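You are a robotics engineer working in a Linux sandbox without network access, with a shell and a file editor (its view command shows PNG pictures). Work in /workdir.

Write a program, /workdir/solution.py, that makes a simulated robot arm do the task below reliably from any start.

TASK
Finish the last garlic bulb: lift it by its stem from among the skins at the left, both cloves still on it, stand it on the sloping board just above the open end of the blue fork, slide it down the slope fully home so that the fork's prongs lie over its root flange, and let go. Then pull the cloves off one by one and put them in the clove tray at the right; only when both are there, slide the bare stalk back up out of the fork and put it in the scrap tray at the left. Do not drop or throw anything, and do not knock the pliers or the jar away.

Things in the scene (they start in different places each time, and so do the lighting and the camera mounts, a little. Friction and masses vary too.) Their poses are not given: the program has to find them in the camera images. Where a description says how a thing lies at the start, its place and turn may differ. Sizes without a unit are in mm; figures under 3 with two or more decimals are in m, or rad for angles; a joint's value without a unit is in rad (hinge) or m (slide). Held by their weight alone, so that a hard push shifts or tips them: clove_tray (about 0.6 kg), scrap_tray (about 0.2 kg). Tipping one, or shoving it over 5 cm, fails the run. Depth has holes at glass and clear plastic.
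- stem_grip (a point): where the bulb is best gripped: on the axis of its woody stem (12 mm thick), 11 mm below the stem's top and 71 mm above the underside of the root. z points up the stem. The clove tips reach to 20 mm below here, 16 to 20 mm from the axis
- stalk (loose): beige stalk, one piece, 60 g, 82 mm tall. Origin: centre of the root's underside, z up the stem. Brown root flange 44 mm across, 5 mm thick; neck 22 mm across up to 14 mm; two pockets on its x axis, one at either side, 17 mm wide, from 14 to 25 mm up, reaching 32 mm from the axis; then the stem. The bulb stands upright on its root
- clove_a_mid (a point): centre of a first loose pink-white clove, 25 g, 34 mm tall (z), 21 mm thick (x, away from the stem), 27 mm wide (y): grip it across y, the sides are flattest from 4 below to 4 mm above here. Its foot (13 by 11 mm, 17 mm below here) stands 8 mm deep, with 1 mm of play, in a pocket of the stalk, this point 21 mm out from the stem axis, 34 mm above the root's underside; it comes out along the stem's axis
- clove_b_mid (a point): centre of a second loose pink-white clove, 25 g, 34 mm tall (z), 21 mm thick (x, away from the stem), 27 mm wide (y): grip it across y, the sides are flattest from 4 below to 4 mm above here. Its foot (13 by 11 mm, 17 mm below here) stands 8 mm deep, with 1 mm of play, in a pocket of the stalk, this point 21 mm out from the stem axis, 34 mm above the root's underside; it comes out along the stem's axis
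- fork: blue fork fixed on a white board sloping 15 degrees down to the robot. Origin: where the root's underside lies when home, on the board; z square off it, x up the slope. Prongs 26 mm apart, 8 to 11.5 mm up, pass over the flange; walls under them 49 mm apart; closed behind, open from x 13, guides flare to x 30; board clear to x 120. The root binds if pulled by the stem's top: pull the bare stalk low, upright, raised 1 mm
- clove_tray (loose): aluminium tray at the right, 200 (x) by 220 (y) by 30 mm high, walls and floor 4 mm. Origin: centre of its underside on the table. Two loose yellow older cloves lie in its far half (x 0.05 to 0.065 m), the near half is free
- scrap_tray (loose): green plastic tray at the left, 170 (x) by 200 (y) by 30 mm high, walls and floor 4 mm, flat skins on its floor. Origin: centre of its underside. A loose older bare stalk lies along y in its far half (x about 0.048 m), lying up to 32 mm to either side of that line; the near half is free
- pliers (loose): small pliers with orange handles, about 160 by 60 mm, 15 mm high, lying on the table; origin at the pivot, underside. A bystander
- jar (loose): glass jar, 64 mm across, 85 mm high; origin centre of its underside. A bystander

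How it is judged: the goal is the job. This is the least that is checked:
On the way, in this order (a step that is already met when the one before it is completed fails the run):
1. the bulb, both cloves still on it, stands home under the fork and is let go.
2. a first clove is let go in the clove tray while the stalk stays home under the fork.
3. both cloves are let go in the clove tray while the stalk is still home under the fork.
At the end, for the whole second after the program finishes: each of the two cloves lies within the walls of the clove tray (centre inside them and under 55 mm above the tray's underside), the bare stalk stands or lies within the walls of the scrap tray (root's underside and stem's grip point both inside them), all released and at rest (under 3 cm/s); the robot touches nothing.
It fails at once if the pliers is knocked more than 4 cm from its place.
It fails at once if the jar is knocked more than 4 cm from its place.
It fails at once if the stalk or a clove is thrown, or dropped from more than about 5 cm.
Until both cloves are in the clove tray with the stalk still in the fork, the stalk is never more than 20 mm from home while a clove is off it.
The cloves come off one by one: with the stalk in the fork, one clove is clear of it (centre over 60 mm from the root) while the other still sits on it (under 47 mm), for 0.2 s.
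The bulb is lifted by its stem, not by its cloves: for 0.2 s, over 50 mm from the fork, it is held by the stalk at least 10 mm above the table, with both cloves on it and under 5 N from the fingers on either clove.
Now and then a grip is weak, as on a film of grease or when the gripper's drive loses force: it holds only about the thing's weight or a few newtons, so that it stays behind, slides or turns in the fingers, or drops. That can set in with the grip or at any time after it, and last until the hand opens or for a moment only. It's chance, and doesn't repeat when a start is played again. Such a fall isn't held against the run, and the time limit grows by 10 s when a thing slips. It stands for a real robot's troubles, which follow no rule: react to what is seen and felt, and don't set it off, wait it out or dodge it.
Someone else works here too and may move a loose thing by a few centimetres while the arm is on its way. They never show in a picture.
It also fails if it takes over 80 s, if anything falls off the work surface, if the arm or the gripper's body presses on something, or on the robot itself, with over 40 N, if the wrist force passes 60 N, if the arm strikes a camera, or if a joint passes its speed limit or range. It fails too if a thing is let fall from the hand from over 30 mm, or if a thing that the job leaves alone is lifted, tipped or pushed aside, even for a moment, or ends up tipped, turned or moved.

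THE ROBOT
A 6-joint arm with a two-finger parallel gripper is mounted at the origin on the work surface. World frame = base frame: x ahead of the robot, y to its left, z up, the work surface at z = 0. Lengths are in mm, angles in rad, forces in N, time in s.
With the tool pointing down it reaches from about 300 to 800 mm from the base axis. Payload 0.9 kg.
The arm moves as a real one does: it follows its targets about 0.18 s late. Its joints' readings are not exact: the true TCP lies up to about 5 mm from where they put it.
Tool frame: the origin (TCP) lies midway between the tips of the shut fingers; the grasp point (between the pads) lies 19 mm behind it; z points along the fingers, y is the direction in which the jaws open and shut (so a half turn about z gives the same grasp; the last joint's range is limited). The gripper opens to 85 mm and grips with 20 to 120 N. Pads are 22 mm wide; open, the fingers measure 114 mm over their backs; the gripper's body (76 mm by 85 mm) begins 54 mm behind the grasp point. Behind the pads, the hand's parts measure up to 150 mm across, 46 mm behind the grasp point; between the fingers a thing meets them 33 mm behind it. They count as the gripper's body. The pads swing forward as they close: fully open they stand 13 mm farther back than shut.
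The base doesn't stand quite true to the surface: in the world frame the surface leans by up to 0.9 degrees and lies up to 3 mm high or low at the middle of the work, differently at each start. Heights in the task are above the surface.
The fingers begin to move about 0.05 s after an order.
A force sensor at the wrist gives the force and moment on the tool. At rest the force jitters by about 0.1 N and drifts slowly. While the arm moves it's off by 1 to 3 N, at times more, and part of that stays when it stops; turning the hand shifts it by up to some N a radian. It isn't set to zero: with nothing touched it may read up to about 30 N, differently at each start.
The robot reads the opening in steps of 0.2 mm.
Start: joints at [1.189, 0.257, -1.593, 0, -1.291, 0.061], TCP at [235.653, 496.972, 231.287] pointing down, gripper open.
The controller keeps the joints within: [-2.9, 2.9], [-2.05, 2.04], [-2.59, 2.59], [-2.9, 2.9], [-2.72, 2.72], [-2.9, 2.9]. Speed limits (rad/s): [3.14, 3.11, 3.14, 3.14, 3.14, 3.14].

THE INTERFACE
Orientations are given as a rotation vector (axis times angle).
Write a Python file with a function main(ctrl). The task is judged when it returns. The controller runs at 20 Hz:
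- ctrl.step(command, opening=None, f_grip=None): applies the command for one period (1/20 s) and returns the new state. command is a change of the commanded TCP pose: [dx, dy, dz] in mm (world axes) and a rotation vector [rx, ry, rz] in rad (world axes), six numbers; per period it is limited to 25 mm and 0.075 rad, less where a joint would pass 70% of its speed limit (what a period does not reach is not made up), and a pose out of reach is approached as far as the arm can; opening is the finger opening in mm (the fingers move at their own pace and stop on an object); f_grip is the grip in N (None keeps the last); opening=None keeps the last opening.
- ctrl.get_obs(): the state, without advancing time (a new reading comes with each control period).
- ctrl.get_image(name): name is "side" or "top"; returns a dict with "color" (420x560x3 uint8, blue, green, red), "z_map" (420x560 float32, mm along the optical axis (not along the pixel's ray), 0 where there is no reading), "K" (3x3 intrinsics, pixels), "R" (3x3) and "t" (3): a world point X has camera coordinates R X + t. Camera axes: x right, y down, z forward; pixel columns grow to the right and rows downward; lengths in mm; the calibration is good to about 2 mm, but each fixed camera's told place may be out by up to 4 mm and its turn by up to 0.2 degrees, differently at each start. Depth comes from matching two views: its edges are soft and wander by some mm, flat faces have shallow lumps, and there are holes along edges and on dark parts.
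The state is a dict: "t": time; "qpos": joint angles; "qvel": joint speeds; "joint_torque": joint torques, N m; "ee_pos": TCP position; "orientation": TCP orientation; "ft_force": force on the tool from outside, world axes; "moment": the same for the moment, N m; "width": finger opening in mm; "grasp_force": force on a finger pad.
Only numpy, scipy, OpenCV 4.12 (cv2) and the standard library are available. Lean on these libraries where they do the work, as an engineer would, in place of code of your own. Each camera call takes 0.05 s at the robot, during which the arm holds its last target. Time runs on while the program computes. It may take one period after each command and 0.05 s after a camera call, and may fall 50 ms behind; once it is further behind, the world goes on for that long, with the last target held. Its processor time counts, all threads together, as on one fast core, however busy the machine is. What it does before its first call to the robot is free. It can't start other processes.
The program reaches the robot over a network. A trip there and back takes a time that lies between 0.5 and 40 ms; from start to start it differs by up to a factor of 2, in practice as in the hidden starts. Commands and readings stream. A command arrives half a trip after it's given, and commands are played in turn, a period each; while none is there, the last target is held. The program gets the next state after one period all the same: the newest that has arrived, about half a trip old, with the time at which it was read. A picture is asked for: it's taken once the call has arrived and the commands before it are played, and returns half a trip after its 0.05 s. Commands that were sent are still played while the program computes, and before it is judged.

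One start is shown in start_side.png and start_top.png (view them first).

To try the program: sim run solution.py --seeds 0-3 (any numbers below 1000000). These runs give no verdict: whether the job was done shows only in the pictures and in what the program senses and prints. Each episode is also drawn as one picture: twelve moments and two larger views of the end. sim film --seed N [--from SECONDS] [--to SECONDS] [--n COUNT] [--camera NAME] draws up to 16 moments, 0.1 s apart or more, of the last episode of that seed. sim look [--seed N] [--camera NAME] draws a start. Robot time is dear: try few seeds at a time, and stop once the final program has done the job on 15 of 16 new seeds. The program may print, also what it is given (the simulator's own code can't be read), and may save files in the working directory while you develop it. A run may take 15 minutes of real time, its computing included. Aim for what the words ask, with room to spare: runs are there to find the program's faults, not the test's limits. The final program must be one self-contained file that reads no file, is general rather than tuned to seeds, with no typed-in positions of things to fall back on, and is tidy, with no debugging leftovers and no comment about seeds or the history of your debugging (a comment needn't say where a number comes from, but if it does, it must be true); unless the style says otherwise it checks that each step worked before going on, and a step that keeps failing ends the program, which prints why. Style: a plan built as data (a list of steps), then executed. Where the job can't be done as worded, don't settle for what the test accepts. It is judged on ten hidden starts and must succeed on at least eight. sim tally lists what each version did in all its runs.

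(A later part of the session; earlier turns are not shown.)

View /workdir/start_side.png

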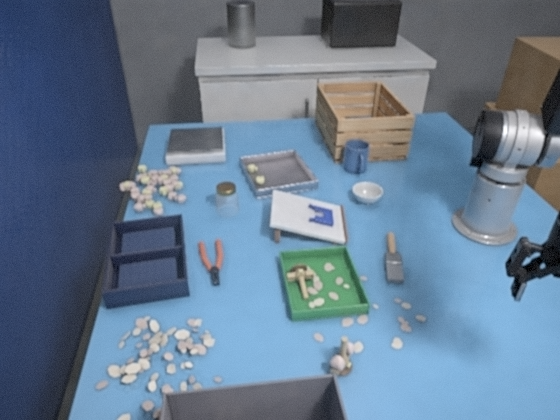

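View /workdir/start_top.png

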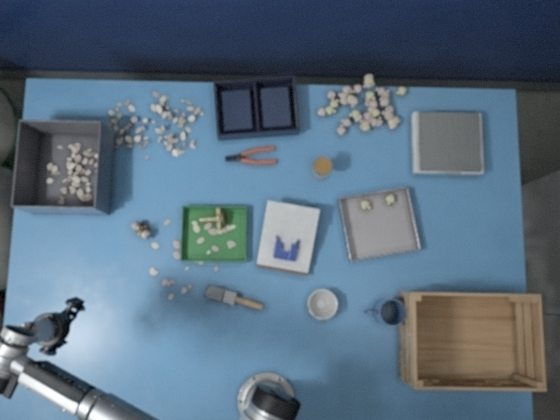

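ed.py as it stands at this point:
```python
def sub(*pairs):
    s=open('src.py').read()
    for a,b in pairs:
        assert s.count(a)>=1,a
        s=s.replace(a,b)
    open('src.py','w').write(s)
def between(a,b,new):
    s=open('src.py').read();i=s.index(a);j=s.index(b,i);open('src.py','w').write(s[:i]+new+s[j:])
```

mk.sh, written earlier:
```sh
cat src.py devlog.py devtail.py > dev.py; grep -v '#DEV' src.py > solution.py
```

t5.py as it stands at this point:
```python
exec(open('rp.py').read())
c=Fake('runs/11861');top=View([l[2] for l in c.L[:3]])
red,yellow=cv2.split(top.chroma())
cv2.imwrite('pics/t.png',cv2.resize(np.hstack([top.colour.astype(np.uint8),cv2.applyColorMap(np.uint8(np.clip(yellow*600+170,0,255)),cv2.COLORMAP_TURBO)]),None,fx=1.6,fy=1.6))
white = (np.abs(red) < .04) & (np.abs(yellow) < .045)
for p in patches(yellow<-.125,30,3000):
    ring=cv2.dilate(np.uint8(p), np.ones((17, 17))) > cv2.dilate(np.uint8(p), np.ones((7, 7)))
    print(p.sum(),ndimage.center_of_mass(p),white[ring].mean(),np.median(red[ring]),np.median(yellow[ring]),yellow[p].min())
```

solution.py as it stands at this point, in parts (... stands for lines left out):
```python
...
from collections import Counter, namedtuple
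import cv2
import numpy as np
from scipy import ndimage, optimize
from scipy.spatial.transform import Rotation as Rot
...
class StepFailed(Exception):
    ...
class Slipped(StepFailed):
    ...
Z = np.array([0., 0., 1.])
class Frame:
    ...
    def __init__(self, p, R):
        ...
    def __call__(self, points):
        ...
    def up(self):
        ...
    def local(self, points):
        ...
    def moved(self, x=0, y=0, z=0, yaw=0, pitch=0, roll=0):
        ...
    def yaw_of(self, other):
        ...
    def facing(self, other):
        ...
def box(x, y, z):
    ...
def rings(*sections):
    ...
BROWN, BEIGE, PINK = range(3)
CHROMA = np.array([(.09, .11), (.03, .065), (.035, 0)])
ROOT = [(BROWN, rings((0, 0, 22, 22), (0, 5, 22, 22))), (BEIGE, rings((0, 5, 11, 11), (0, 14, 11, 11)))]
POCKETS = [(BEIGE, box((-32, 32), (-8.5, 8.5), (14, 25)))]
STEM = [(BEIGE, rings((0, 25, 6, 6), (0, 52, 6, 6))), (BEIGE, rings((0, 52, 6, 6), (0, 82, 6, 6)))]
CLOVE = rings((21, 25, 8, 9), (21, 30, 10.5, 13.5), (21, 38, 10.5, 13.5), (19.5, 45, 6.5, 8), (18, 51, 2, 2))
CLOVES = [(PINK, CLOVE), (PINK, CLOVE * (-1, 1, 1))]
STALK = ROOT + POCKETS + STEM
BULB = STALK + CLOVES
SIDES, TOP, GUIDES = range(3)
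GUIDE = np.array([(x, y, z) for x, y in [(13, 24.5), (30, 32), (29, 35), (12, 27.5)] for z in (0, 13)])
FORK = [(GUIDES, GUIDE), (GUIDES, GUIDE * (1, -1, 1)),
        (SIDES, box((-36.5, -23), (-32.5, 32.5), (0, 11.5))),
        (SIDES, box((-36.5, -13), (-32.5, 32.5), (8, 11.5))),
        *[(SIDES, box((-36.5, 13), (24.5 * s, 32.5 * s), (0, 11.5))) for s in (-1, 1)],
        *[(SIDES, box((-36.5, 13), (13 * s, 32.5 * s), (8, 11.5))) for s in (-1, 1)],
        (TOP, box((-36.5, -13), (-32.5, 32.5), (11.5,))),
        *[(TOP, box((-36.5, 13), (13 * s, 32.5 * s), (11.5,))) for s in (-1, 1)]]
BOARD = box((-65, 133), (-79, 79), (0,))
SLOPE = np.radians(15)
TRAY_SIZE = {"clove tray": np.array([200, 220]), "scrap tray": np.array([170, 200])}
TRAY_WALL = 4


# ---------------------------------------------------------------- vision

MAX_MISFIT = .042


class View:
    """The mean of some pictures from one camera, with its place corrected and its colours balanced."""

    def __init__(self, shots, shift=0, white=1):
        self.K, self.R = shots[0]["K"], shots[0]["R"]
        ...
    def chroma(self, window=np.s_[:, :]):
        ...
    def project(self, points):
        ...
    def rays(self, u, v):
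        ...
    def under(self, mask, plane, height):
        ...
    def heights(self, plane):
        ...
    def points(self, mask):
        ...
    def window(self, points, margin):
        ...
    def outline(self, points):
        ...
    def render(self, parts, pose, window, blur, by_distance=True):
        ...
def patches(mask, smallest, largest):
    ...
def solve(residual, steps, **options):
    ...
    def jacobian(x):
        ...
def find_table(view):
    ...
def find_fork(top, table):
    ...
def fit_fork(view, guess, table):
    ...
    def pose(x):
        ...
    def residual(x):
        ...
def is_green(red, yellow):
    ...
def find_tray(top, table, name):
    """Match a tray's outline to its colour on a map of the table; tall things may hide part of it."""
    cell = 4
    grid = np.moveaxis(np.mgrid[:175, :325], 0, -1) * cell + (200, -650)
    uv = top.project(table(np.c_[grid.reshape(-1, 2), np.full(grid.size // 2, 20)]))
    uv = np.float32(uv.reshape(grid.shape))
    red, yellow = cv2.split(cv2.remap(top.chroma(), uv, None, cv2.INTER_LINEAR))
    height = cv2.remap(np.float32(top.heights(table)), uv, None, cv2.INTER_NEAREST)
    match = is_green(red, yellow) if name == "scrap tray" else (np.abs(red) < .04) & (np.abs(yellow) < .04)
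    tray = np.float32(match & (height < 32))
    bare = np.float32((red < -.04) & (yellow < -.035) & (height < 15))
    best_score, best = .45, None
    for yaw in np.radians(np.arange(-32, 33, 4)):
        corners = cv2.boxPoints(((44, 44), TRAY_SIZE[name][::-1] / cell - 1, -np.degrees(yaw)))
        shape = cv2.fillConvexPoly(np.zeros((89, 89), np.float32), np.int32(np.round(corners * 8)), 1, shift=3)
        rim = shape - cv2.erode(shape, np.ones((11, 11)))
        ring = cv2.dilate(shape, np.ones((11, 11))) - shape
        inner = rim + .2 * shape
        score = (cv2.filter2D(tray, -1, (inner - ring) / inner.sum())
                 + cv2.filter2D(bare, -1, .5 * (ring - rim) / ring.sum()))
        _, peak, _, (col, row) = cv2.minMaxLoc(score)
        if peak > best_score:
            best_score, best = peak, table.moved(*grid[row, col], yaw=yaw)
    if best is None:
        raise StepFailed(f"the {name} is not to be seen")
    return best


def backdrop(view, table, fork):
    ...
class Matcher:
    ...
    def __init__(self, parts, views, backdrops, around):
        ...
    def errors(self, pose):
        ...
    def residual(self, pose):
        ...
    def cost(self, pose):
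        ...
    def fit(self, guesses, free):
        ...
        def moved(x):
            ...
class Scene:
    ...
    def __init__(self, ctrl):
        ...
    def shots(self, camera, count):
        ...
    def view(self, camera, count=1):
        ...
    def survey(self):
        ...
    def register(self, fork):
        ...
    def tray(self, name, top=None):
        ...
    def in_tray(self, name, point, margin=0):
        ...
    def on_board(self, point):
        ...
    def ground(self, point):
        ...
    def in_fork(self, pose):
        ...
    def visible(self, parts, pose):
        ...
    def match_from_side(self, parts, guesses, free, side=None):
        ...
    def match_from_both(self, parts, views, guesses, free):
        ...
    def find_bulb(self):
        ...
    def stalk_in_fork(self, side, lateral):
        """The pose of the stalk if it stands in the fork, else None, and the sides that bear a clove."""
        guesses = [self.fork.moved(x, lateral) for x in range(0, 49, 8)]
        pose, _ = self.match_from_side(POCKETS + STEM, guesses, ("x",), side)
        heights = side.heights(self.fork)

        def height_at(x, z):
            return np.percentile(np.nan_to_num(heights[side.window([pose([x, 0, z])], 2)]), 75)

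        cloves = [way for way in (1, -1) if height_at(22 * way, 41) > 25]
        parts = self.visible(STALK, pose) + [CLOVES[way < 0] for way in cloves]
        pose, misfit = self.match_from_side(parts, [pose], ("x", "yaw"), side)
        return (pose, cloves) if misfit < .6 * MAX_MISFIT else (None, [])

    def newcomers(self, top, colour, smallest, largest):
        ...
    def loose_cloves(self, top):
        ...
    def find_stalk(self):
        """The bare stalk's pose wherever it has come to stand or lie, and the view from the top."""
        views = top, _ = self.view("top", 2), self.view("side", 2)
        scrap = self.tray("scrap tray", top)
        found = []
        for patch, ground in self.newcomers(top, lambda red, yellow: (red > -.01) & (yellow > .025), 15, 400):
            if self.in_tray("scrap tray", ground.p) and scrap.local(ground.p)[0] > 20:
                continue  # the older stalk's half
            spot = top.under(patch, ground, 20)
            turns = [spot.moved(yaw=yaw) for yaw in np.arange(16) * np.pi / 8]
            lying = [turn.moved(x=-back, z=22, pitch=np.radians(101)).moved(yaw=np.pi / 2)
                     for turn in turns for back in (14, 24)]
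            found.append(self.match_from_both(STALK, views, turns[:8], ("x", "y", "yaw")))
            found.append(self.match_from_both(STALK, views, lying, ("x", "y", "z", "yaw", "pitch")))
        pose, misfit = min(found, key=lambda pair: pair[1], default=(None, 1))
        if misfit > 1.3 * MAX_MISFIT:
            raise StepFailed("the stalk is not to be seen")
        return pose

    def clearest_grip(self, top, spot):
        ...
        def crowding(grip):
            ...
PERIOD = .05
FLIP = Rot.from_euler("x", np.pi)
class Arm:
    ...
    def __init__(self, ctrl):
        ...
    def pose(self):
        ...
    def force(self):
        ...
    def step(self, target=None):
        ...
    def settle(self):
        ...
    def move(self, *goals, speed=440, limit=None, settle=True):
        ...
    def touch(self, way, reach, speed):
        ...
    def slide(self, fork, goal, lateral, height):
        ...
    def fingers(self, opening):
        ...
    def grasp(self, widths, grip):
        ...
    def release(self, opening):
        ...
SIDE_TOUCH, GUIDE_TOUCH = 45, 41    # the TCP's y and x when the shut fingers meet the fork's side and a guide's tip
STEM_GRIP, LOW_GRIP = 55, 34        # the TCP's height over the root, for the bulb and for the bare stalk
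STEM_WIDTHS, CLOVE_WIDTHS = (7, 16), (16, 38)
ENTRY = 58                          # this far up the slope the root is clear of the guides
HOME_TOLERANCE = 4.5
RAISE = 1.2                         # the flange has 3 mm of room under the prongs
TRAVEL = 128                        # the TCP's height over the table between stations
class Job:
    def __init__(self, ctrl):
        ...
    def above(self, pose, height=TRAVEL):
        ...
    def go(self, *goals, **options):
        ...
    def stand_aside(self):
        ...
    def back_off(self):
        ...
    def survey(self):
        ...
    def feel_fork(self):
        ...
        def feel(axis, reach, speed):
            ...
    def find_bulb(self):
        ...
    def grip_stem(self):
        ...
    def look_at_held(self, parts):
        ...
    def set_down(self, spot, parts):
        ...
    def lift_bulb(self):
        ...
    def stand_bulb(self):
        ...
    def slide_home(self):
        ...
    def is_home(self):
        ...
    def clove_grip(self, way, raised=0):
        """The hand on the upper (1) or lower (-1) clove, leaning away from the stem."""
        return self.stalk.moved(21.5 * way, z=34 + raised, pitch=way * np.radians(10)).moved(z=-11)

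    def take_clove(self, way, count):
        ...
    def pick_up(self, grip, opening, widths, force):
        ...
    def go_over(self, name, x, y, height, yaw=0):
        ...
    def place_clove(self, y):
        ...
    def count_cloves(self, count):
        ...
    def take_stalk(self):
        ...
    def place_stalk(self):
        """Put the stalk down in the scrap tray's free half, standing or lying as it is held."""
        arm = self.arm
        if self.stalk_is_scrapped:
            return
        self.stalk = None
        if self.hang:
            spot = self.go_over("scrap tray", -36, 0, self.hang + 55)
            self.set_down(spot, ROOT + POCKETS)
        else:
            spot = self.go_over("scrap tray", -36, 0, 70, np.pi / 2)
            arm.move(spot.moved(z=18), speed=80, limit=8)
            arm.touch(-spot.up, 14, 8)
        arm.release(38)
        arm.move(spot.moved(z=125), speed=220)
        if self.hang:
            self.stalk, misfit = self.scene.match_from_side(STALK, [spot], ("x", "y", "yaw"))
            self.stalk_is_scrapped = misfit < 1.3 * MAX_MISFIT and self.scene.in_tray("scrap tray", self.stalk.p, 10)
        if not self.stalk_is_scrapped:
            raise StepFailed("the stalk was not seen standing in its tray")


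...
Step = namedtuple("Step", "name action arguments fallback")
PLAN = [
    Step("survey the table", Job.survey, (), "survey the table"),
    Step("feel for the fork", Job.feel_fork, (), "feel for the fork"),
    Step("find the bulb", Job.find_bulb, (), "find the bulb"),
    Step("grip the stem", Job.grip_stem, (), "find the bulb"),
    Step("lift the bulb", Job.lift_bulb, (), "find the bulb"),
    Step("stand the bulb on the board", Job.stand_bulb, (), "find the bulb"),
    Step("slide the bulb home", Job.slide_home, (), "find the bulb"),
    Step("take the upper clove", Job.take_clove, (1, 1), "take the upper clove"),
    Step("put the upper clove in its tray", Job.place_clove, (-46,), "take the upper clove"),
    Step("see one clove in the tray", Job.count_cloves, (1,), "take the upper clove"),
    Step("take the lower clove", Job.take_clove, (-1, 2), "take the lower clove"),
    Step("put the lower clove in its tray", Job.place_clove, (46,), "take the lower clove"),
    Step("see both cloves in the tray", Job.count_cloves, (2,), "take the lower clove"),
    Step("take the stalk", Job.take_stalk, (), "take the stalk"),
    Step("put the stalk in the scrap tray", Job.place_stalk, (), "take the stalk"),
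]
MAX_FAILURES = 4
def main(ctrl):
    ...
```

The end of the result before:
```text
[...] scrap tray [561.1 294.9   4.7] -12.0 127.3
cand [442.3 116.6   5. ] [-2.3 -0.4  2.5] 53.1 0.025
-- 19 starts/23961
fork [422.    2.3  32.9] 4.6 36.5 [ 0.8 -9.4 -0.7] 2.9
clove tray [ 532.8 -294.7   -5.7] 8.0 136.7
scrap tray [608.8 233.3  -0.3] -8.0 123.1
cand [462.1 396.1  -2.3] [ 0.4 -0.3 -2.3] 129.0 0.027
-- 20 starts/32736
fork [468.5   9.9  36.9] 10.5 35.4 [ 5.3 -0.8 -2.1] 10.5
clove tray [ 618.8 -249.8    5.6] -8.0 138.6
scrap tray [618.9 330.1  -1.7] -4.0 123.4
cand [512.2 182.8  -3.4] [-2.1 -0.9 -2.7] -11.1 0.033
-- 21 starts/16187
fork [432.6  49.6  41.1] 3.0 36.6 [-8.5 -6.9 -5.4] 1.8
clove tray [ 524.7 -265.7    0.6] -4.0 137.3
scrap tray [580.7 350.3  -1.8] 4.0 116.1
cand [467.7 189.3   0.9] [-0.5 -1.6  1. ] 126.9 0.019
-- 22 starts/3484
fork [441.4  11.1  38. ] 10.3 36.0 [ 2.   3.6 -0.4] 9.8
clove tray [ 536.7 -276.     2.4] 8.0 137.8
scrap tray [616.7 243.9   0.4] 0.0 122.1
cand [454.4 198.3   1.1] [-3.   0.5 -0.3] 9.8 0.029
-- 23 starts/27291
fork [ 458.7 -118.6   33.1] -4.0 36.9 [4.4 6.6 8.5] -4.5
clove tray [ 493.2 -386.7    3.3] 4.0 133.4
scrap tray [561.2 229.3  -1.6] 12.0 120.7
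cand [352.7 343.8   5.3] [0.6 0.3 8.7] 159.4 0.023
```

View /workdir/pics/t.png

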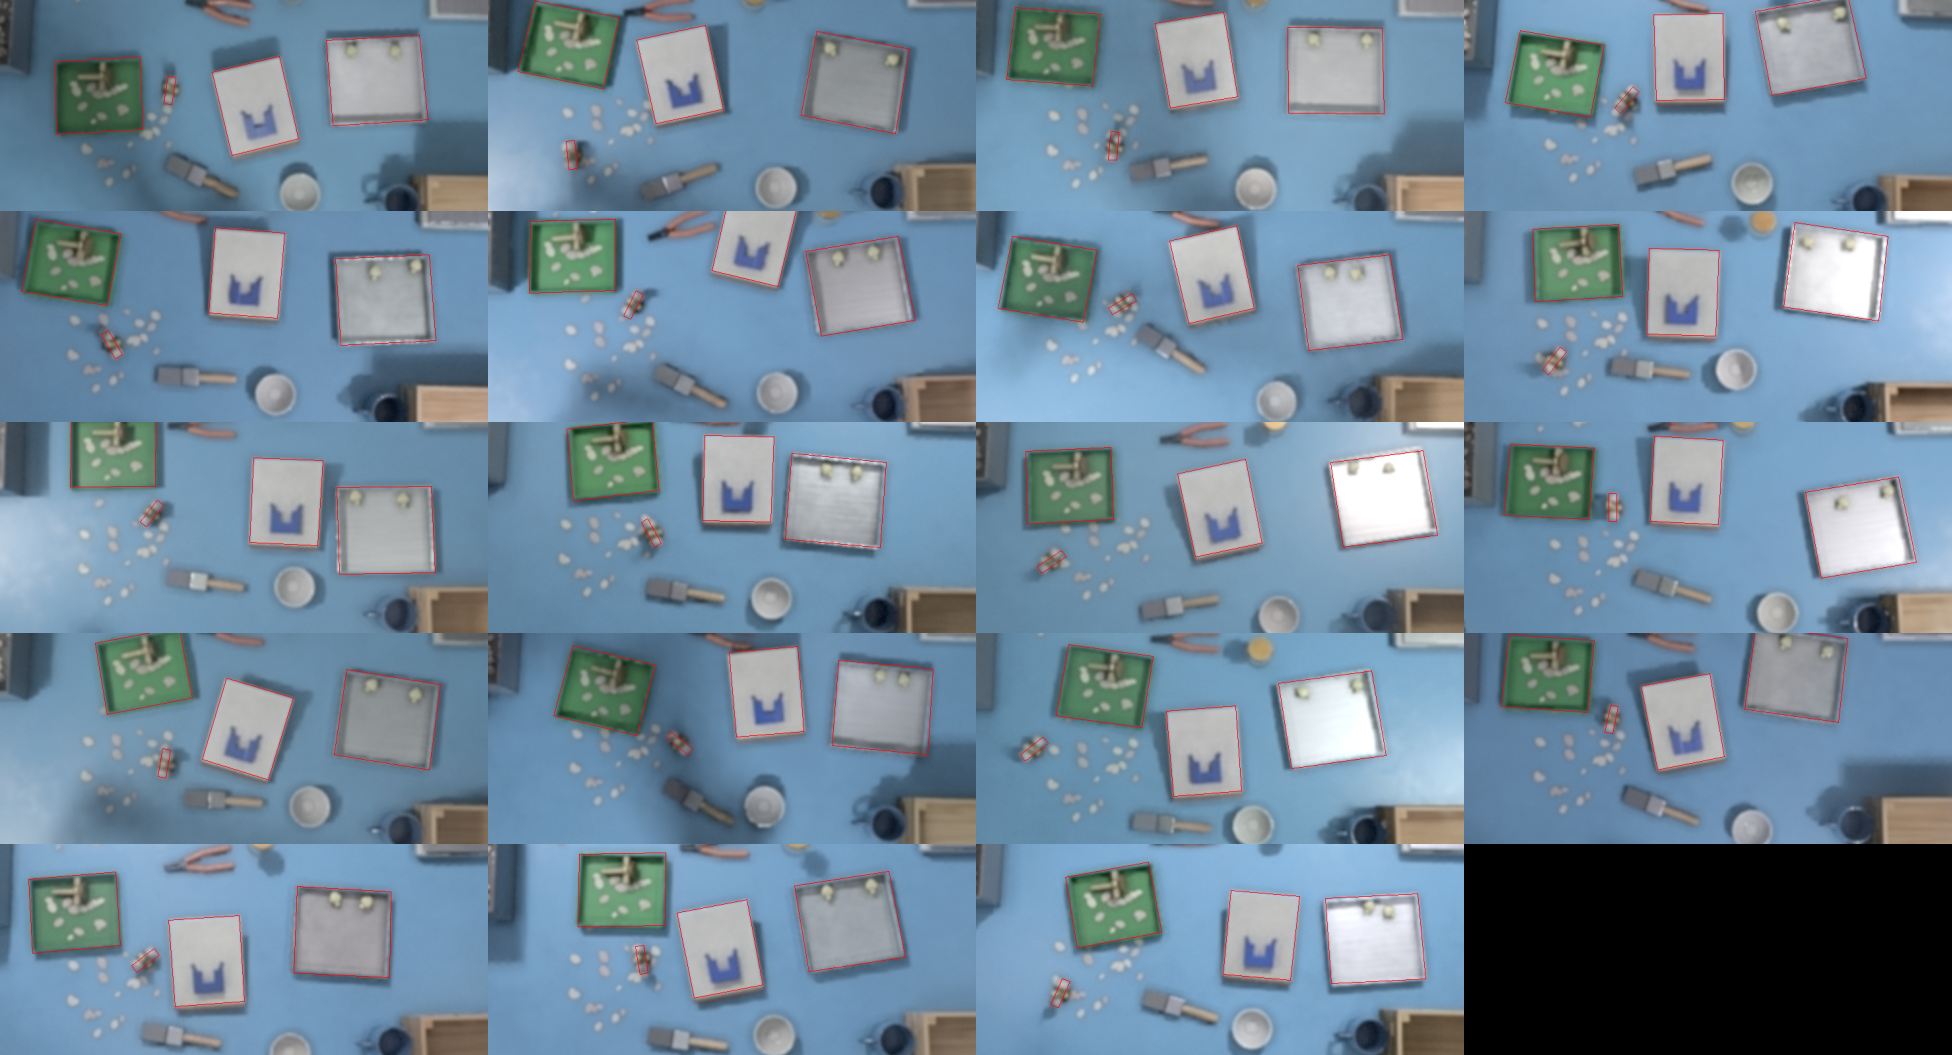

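```bash
cd /workdir; cat > kin.py <<'E'
import pickle,glob,numpy as np
from scipy.optimize import least_squares
from scipy.spatial.transform import Rotation as Rot
L=[o for f in glob.glob('runs/*/log.pkl') for o in pickle.load(open(f,'rb'))[0][::15]]
Q=np.array([o['qpos'] for o in L]);P=np.array([o['ee_pos'] for o in L]);R=Rot.from_rotvec([o['orientation'] for o in L])
def chain(q):
    e=lambda a,v:Rot.from_euler(a,v[:,None])
    R1=e('z',q[:,0]);R2=R1*e('y',q[:,1]);R3=R2*e('y',-q[:,2]);R4=R3*e('z',q[:,3]);R5=R4*e('y',-q[:,4]);R6=R5*e('z',q[:,5]);return [R1,R2,R3,R4,R5,R6]
C=chain(Q);off=(C[-1].inv()*R);print(off.as_rotvec().std(0),off.mean().as_rotvec());off=off.mean()
A=np.concatenate([c.as_matrix() for c in C],2).reshape(-1,18);x=np.linalg.lstsq(A,P.ravel(),rcond=1e-6)[0];print(x.reshape(6,3).round(1),np.abs(A@x-P.ravel()).max())
def ik(p,Rg,q0):
    def f(q):
        C=chain(q[None]);return np.r_[np.concatenate([c.as_matrix() for c in C],2)[0]@x-p,300*((C[-1]*off)*Rg.inv()).as_rotvec()[0]]
    return least_squares(f,q0).x
F=Rot.from_euler('x',np.pi)
for fx,fy,yaw in((400,0,0),(415,0,-16),(400,60,-17),(440,-110,17),(480,0,0)):
  for lean in(10,5,0,-10):
    Rf=Rot.from_euler('ZY',[yaw,-15],degrees=True);Rh=Rf*Rot.from_euler('y',-lean,degrees=True)
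    print(fx,fy,yaw,lean,*[ik(np.array([fx,fy,35])+Rf.apply([-20,0,z]),Rh*F,np.array([0,.2,-2,0,-.6,0])).round(2) for z in(23,118)])
E
python3 kin.py
cat > t7.py <<'E'
exec(open('rp.py').read());QUIET=True
rows=[]
for d in('2388','11861','32736'):
    c=Fake('starts/'+d);S=Scene(c);S.survey();S.register(S.fork);c.L=c.L[1:];c.i=0;MAX_MISFIT=1;P=S.find_bulb();c.i=0;row=[]
    for n in('top','side'):
        v=S.view(n,2);M=Matcher(BULB,[v],[S.backdrops[n]],[P]);e,i=next(M.errors(P));print(n,np.sqrt((e[i]**2).mean()))
        row+=[cv2.resize(a,(300,400),interpolation=0) for a in [v.colour[M.patches[0][1]].clip(0,255).astype(np.uint8)]+[cv2.applyColorMap(np.uint8(np.clip(e[...,k]*1500+128,0,255)),cv2.COLORMAP_TURBO) for k in(0,1)]]
    rows.append(np.hstack(row))
cv2.imwrite('pics/t.png',np.vstack(rows))
c=Fake('starts/6039');print((c.L[0][2]['z_map'][180:260,370:450]==0).mean())
E
python3 t7.py
```

View /workdir/pics/t.png

```text
[2.51014425e-16 5.64443881e-16 1.51017710e-14] [-9.63013333e-18 -0.00000000e+00  3.14159265e+00]
[[  0.    4.2 270.6]
 [ -0.    4.2 409.7]
 [ -0.    4.2 231.4]
 [  0.  -23.  231.4]
 [ -0.  -23.  153.9]
 [ -0.   -0.  153.9]] 1.8758328224066645e-12
400 0 0 10 [ 0.13 -0.17 -2.59 -0.2  -0.29  0.31] [ 0.15 -0.5  -2.55 -0.1  -0.67  0.22]
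400 0 0 5 [ 0.12 -0.12 -2.52 -0.11 -0.4   0.21] [ 0.14 -0.43 -2.48 -0.07 -0.75  0.18]
400 0 0 0 [ 0.11 -0.08 -2.45 -0.06 -0.51  0.16] [ 0.12 -0.35 -2.41 -0.04 -0.83  0.15]
400 0 0 -10 [ 0.1   0.03 -2.31 -0.01 -0.71  0.11] [ 0.1  -0.21 -2.28 -0.01 -0.99  0.11]
415 0 -16 10 [ 0.25 -0.1  -2.57 -0.67 -0.35  1.12] [ 0.32 -0.4  -2.52 -0.38 -0.7   0.86]
415 0 -16 5 [ 0.23 -0.06 -2.49 -0.4  -0.44  0.85] [ 0.28 -0.34 -2.44 -0.27 -0.76  0.72]
415 0 -16 0 [ 0.19 -0.02 -2.41 -0.24 -0.53  0.66] [ 0.23 -0.28 -2.37 -0.17 -0.83  0.62]
415 0 -16 -10 [ 0.13  0.07 -2.27 -0.05 -0.72  0.45] [ 0.16 -0.16 -2.24 -0.04 -0.98  0.46]
400 60 -17 10 [ 0.47 -0.09 -2.57 -0.76 -0.44  1.43] [ 0.57 -0.37 -2.51 -0.48 -0.77  1.17]
400 60 -17 5 [ 0.44 -0.06 -2.5  -0.5  -0.49  1.16] [ 0.51 -0.33 -2.44 -0.35 -0.81  1.02]
400 60 -17 0 [ 0.39 -0.03 -2.43 -0.31 -0.56  0.94] [ 0.45 -0.28 -2.38 -0.23 -0.86  0.88]
400 60 -17 -10 [ 0.3   0.06 -2.29 -0.07 -0.73  0.65] [ 0.35 -0.17 -2.25 -0.06 -0.99  0.68]
440 -110 17 10 [-0.41  0.06 -2.31  0.6  -0.51 -1.2 ] [-0.45 -0.19 -2.29  0.43 -0.76 -1.02]
440 -110 17 5 [-0.35  0.07 -2.28  0.41 -0.55 -0.98] [-0.4  -0.16 -2.25  0.31 -0.8  -0.88]
440 -110 17 0 [-0.31  0.1  -2.24  0.26 -0.6  -0.8 ] [-0.34 -0.12 -2.21  0.21 -0.86 -0.76]
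440 -110 17 -10 [-0.23  0.17 -2.14  0.06 -0.75 -0.57] [-0.26 -0.03 -2.12  0.06 -0.98 -0.59]
480 0 0 10 [ 0.1   0.05 -2.39 -0.16 -0.27  0.25] [ 0.11 -0.23 -2.37 -0.09 -0.57  0.17]
480 0 0 5 [ 0.09  0.08 -2.32 -0.08 -0.4   0.17] [ 0.1  -0.18 -2.3  -0.06 -0.67  0.14]
480 0 0 0 [ 0.09  0.12 -2.25 -0.05 -0.52  0.13] [ 0.1  -0.12 -2.23 -0.04 -0.77  0.12]
480 0 0 -10 [ 0.08  0.21 -2.1  -0.01 -0.74  0.09] [ 0.08  0.   -2.09 -0.01 -0.96  0.09]
top 0.014935814962938193
side 0.04518317123150985
top 0.01990550067818159
side 0.03565887371943946
top 0.01904330409742264
side 0.03289416188607862
0.0046875
```

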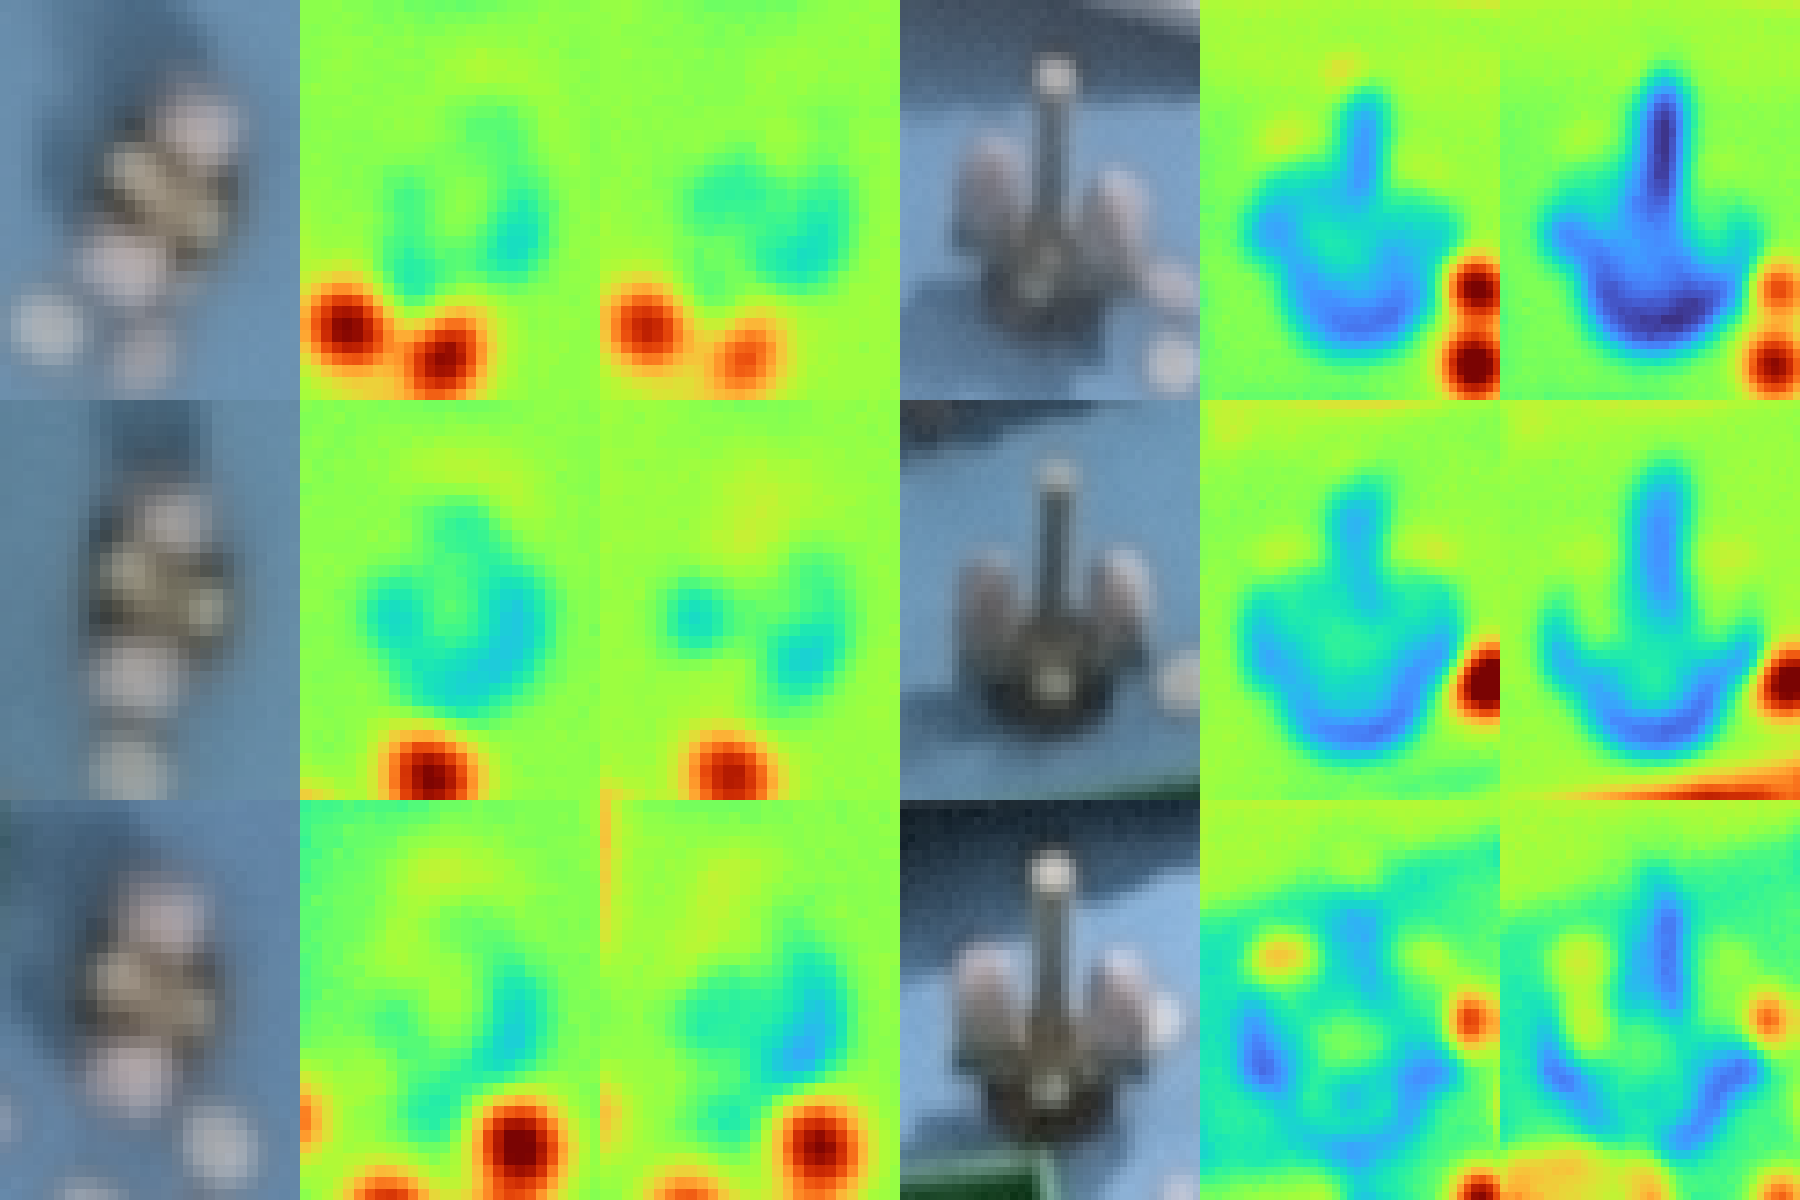

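```bash
cd /workdir; python3 - <<'E'
from ed import *
sub(("MAX_MISFIT = .042\n","MAX_MISFIT = .06         # the colour error up to which a model counts as seen\nMAX_BOARD_MISFIT = .038  # the same against the white board, which differs less from the stalk\n"),
(".6 * MAX_MISFIT","MAX_BOARD_MISFIT"),("1.3 * MAX_MISFIT","MAX_MISFIT"),
('''leaning away from the stem."""
        return self.stalk.moved(21.5 * way, z=34 + raised, pitch=way * np.radians(10)).moved(z=-11)
''','''leaning so that its knuckles miss the stem.

        On the lower clove it leans less and stands farther out, as the elbow is near its limit there.
        """
        x, lean = (21.5, 10) if way > 0 else (-24, -4)
        return self.stalk.moved(x, z=34 + raised, pitch=np.radians(lean)).moved(z=-10)
'''),
("tray = np.float32(match & (height < 32))","tray = np.float32(match & ~(height > 32))"))
E
sh mk.sh; sim run dev.py --seeds 11,15,17,9 2>&1 | grep -v "^    [0-9.]* \(release\|grasp\)"
```

```text
seed 11: ran (55.73 s, 0.33 s of it while the program computed)
  peaks (forces smoothed over 0.04 s; joint_speed as a share of its limit): {'wrist_N': 30.95, 'joint_speed': 0.45}
  printed:
    0.0 fork [414.9   2.6  35.9] -15.9 37.0 [ 8.6  0.9 -5. ] -16.0
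    10.9 calib [ 2.7  0.1 -6.1] [-6.8  1.9 -3.5] [-3.4  0.4 -4. ]
    10.9 clove tray [ 582.7 -349.8   -4.6] -12.0 140.7
    10.9 scrap tray [618.7 358.1  -8.3] -4.0 120.1
    10.9 cand [484.9 167.9  -7.9] [-1.4 -0.5 -0.1] 150.2 0.045
    13.0 relook [-0.  -0.6  0. ] -2.2 0.045
    16.7 held -1.4 -0.2 4.2 0.03 58.4
    18.7 set down True [ 0.5  0.3 -1.2]
    22.2 slide 68 -5.4 0.7 0.6 [ 6.4 -0.4  0.7]
    23.5 stalk [-0.4  0.7 -0. ] -1.9 0.023 [36.  40.5 52. ]
    24.4 stalk [-0.6  0.7 -0. ] -2.3 0.023 [39.2 37.7 52.5]
    29.5 clove tray [ 578.7 -349.8   -4.6] -12.0 88.3
    33.8 pink 49 [ 530.3 -386.9   -0.6] 20.8
    33.8 pink 62 [409.5   3.5  27.7] 47.6
    34.2 stalk [-0.2  0.7  0. ] 0.0 0.022 [ 0.  38.6  0. ]
    39.3 clove tray [ 582.7 -349.8   -4.6] -12.0 101.5
    43.2 pink 54 [ 541.1 -296.2   -1. ] 22.3
    43.2 pink 49 [ 530.3 -386.7   -0.6] 21.7
    43.2 pink 20 [426.5  -9.3  33.1] 26.5
    43.6 stalk [ 0.3  0.7 -0. ] 0.0 0.025 [ 1.7  4.6 51.9]
    47.9 slide 50 49.3 0.7 0.005 [-0.3  0.2 -0.6]
    50.7 scrap tray [618.7 358.1  -8.3] -4.0 95.6
    50.7 held -5.5 3.0 4.5 0.037 58.6
    53.0 set down True [0.3 0.5 0.6]
    54.3 final [-3.5 -0.4  0. ] 0.028
    54.3 s: done
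    runs/2388
seed 15: ran (73.54 s, 0.6 s of it while the program computed)
  peaks (forces smoothed over 0.04 s; joint_speed as a share of its limit): {'wrist_N': 48.21, 'joint_speed': 0.66}
  printed:
    0.0 fork [472.8 -14.2  35.1] 12.7 36.5 [-1.6 -1.5 -3.5] 12.7
    10.7 calib [-0.8 -3.4 -4.6] [-0.5 -1.8 -0.8] [-1.9 -2.4 -2.3]
    10.7 clove tray [ 535.2 -389.3  -10.9] 8.0 94.5
    10.7 scrap tray [555.2 342.6  -1.2] 4.0 116.1
    10.7 cand [376.8 378.3  -1.1] [-0.5 -1.8 -0.3] 125.1 0.026
    13.4 RESYNC [ 2.8 -9.7  0.8]
    14.0 relook [-0.3 -0.  -0. ] 1.8 0.026
    18.9 held 1.6 -2.2 -3.0 0.019 58.4
    20.6 set down True [0.4 0.3 0.2]
    24.0 slide 67 -4.9 -0.2 0.6 [6.3 1.4 0.7]
    25.2 stalk [-0.3 -0.2 -0. ] 15.3 0.013 [37. 42. 57.]
    26.2 stalk [-0.2 -0.2  0. ] 16.5 0.012 [42.5 42.2 58. ]
    31.4 clove tray [ 551.2 -369.3  -10.6] 20.0 68.7
    36.4 pink 30 [489.3 -11.8  35.5] 17.5
    36.4 pink 43 [459.6 -26.   26.7] 43.7
    36.4 s: could not see one clove in the tray: the clove is not in its tray
    38.7 stalk [-0.1 -0.2 -0. ] 16.8 0.013 [ 5.7 42.2 57.5]
    40.7 clove tray [ 535.2 -389.3  -10.9] 8.0 95.0
    40.7 pink 27 [489.8 -10.   35.7] 20.2
    40.7 pink 46 [461.1 -25.3  27.1] 48.0
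    45.4 s: could not take the upper clove: the hand met something on its way
    47.6 stalk [-0.2 -0.2  0. ] 16.0 0.013 [ 5.  40.9  0. ]
    49.7 clove tray [ 535.2 -389.3  -10.9] 8.0 95.4
    49.7 pink 28 [490.1  -9.8  35.8] 17.6
    49.7 pink 45 [460.6 -25.3  27. ] 44.6
    54.3 s: could not take the upper clove: the hand met something on its way
    56.6 stalk [-0.2 -0.2  0. ] 15.8 0.013 [10.2 38.8 57.2]
    58.6 clove tray [ 535.2 -389.3  -10.9] 8.0 95.3
    58.6 pink 21 [489.1  -6.1  35.8] 19.8
    58.6 pink 39 [459.1 -26.2  26.5] 42.3
    63.2 s: could not take the upper clove: the hand met something on its way
    65.5 stalk [-0.2 -0.2 -0. ] 16.0 0.013 [ 4.3 40.5 58.7]
    67.6 clove tray [ 535.2 -389.3  -10.9] 8.0 95.1
    67.6 pink 29 [488.1 -11.9  35.1] 18.5
    67.6 pink 44 [460.1 -25.4  26.8] 44.7
    72.2 s: could not take the upper clove: the hand met something on its way
    Giving up: 'take the upper clove' keeps failing.
    runs/6039
seed 17: ran (53.33 s, 0.36 s of it while the program computed)
  peaks (forces smoothed over 0.04 s; joint_speed as a share of its limit): {'wrist_N': 28.15, 'joint_speed': 0.44}
  printed:
    0.0 fork [454.6  -1.4  27.6] -16.0 36.0 [10.3  0.8 11.9] -16.6
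    10.3 calib [ 2.  -5.2  6.5] [-4.8 -4.  -7.7] [-0.2 -4.8 -0.5]
    10.3 clove tray [ 518.  -339.2   -6.1] -8.0 141.3
    10.3 scrap tray [622.  228.7   1.8] 12.0 120.8
    10.3 cand [407.6 173.7   2.4] [2.6 3.3 2. ] -5.8 0.02
    12.2 relook [-0.5 -0.   0. ] -6.1 0.02
    16.1 held -4.0 0.9 0.2 0.012 58.4
    17.9 set down True [ 0.4  0.3 -0. ]
    21.0 slide 59 -0.2 0.6 0.6 [ 6.1 -0.3  1.1]
    22.2 stalk [0.  0.6 0. ] 2.6 0.01 [34.7 33.8 52.5]
    23.1 stalk [-0.   0.6 -0. ] 3.0 0.009 [37.1  0.  47.3]
    28.1 clove tray [ 518.  -339.2   -6.1] -8.0 96.9
    32.1 pink 22 [478.4 -11.3  40.1] 14.9
    32.1 pink 30 [ 468.  -381.4   -2.8] 22.5
    32.1 pink 50 [441.1   1.1  29.6] 47.4
    32.5 stalk [0.2 0.6 0. ] 0.4 0.01 [ 1.9 35.9 53.2]
    37.4 clove tray [ 518.  -339.2   -6.1] -8.0 108.8
    41.0 pink 18 [475.3 -18.2  39.7] 16.1
    41.0 pink 17 [468.3  -0.2  36.8] 24.0
    41.0 pink 26 [ 476.3 -289.1   -1.5] 26.7
    41.0 pink 23 [ 467.9 -381.1   -2.8] 24.4
    41.0 pink 15 [ 245.5 -400.4   -7.7] 125.8
    41.5 stalk [ 0.3  0.6 -0. ] 2.6 0.011 [ 0.  -4.3 53. ]
    45.7 slide 50 49.5 0.6 0.001 [-0.1  0.3 -0.7]
    48.1 scrap tray [622.  224.7   1.7] 12.0 82.9
    48.1 held -3.1 1.2 -1.3 0.014 30.0
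    50.6 set down True [ 0.5  0.3 -1.5]
    51.9 final [-4.8 -1.6 -0. ] 0.008
    51.9 s: done
    runs/3606
seed 9: ran (60.47 s, 0.42 s of it while the program computed)
  peaks (forces smoothed over 0.04 s; joint_speed as a share of its limit): {'wrist_N': 19.01, 'joint_speed': 0.44}
  printed:
    0.0 fork [634.5 -71.6  37.9] -15.1 33.4 [ -4.1  -1.9 -11.6] -15.7
    10.6 calib [-6.8 -0.8 -6.3] [-5.3  0.9  5.8] [-5.7 -1.5  1.2]
    10.6 clove tray [ 541.2 -322.8    0.2] 8.0 138.4
    10.6 scrap tray [629.2 345.2  -4.1] 0.0 122.1
    10.6 cand [510.9 204.8  -1.3] [-0.3  2.4  0.9] 150.5 0.028
    12.9 relook [-0.5 -1.8 -0. ] 7.6 0.029
    17.2 held 3.3 -2.0 -2.0 0.016 58.4
    18.9 set down True [0.9 0.3 2. ]
    22.5 slide 69 -5.8 0.06 0.8 [ 6.2 -1.3  1. ]
    23.7 stalk [ 1.1  0.1 -0. ] 0.9 0.015 [40.4 42.8 56.5]
    24.9 stalk [ 1.2  0.1 -0. ] 0.8 0.014 [37.7 39.8  0. ]
    29.9 clove tray [ 541.2 -318.8    0.2] 8.0 88.5
    33.6 pink 36 [647.6 -72.6  36.5] 24.3
    33.6 pink 27 [ 503.5 -373.8    4.8] 23.9
    33.6 pink 42 [ 147.  -395.6    4.3] 121.7
    34.0 stalk [ 1.2  0.1 -0. ] -0.6 0.015 [14.7 35.9  0. ]
    38.6 clove tray [ 541.2 -322.8    0.2] 8.0 106.0
    42.2 pink 26 [ 503.5 -373.8    4.8] 27.3
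    42.2 pink 29 [ 484.9 -279.     4.5] 26.0
    42.6 stalk [0.8 0.1 0. ] 2.3 0.016 [ 5.2  2.9 55.9]
    45.7 s: could not take the stalk: it slipped out of the fingers
    47.8 stalk [ 1.1  0.1 -0. ] 4.6 0.017 [ 7.2  0.  54.2]
    52.1 slide 48 50.2 0.059 0.028 [-0.1 -0.  -0.5]
    55.0 scrap tray [629.2 345.2  -4.1] 0.0 91.8
    55.0 held -5.6 0.9 0.7 0.024 58.6
    57.8 set down True [ 0.2  0.6 -3. ]
    59.1 final [-4.1  3.  -0. ] 0.015
    59.1 s: done
    runs/1941
seed 9 drawn, picture: /workdir/pics/film_41_9.png
seed 11 drawn, picture: /workdir/pics/film_41_11.png
seed 15 drawn, picture: /workdir/pics/film_41_15.png
seed 17 drawn, picture: /workdir/pics/film_41_17.png
4 run
```

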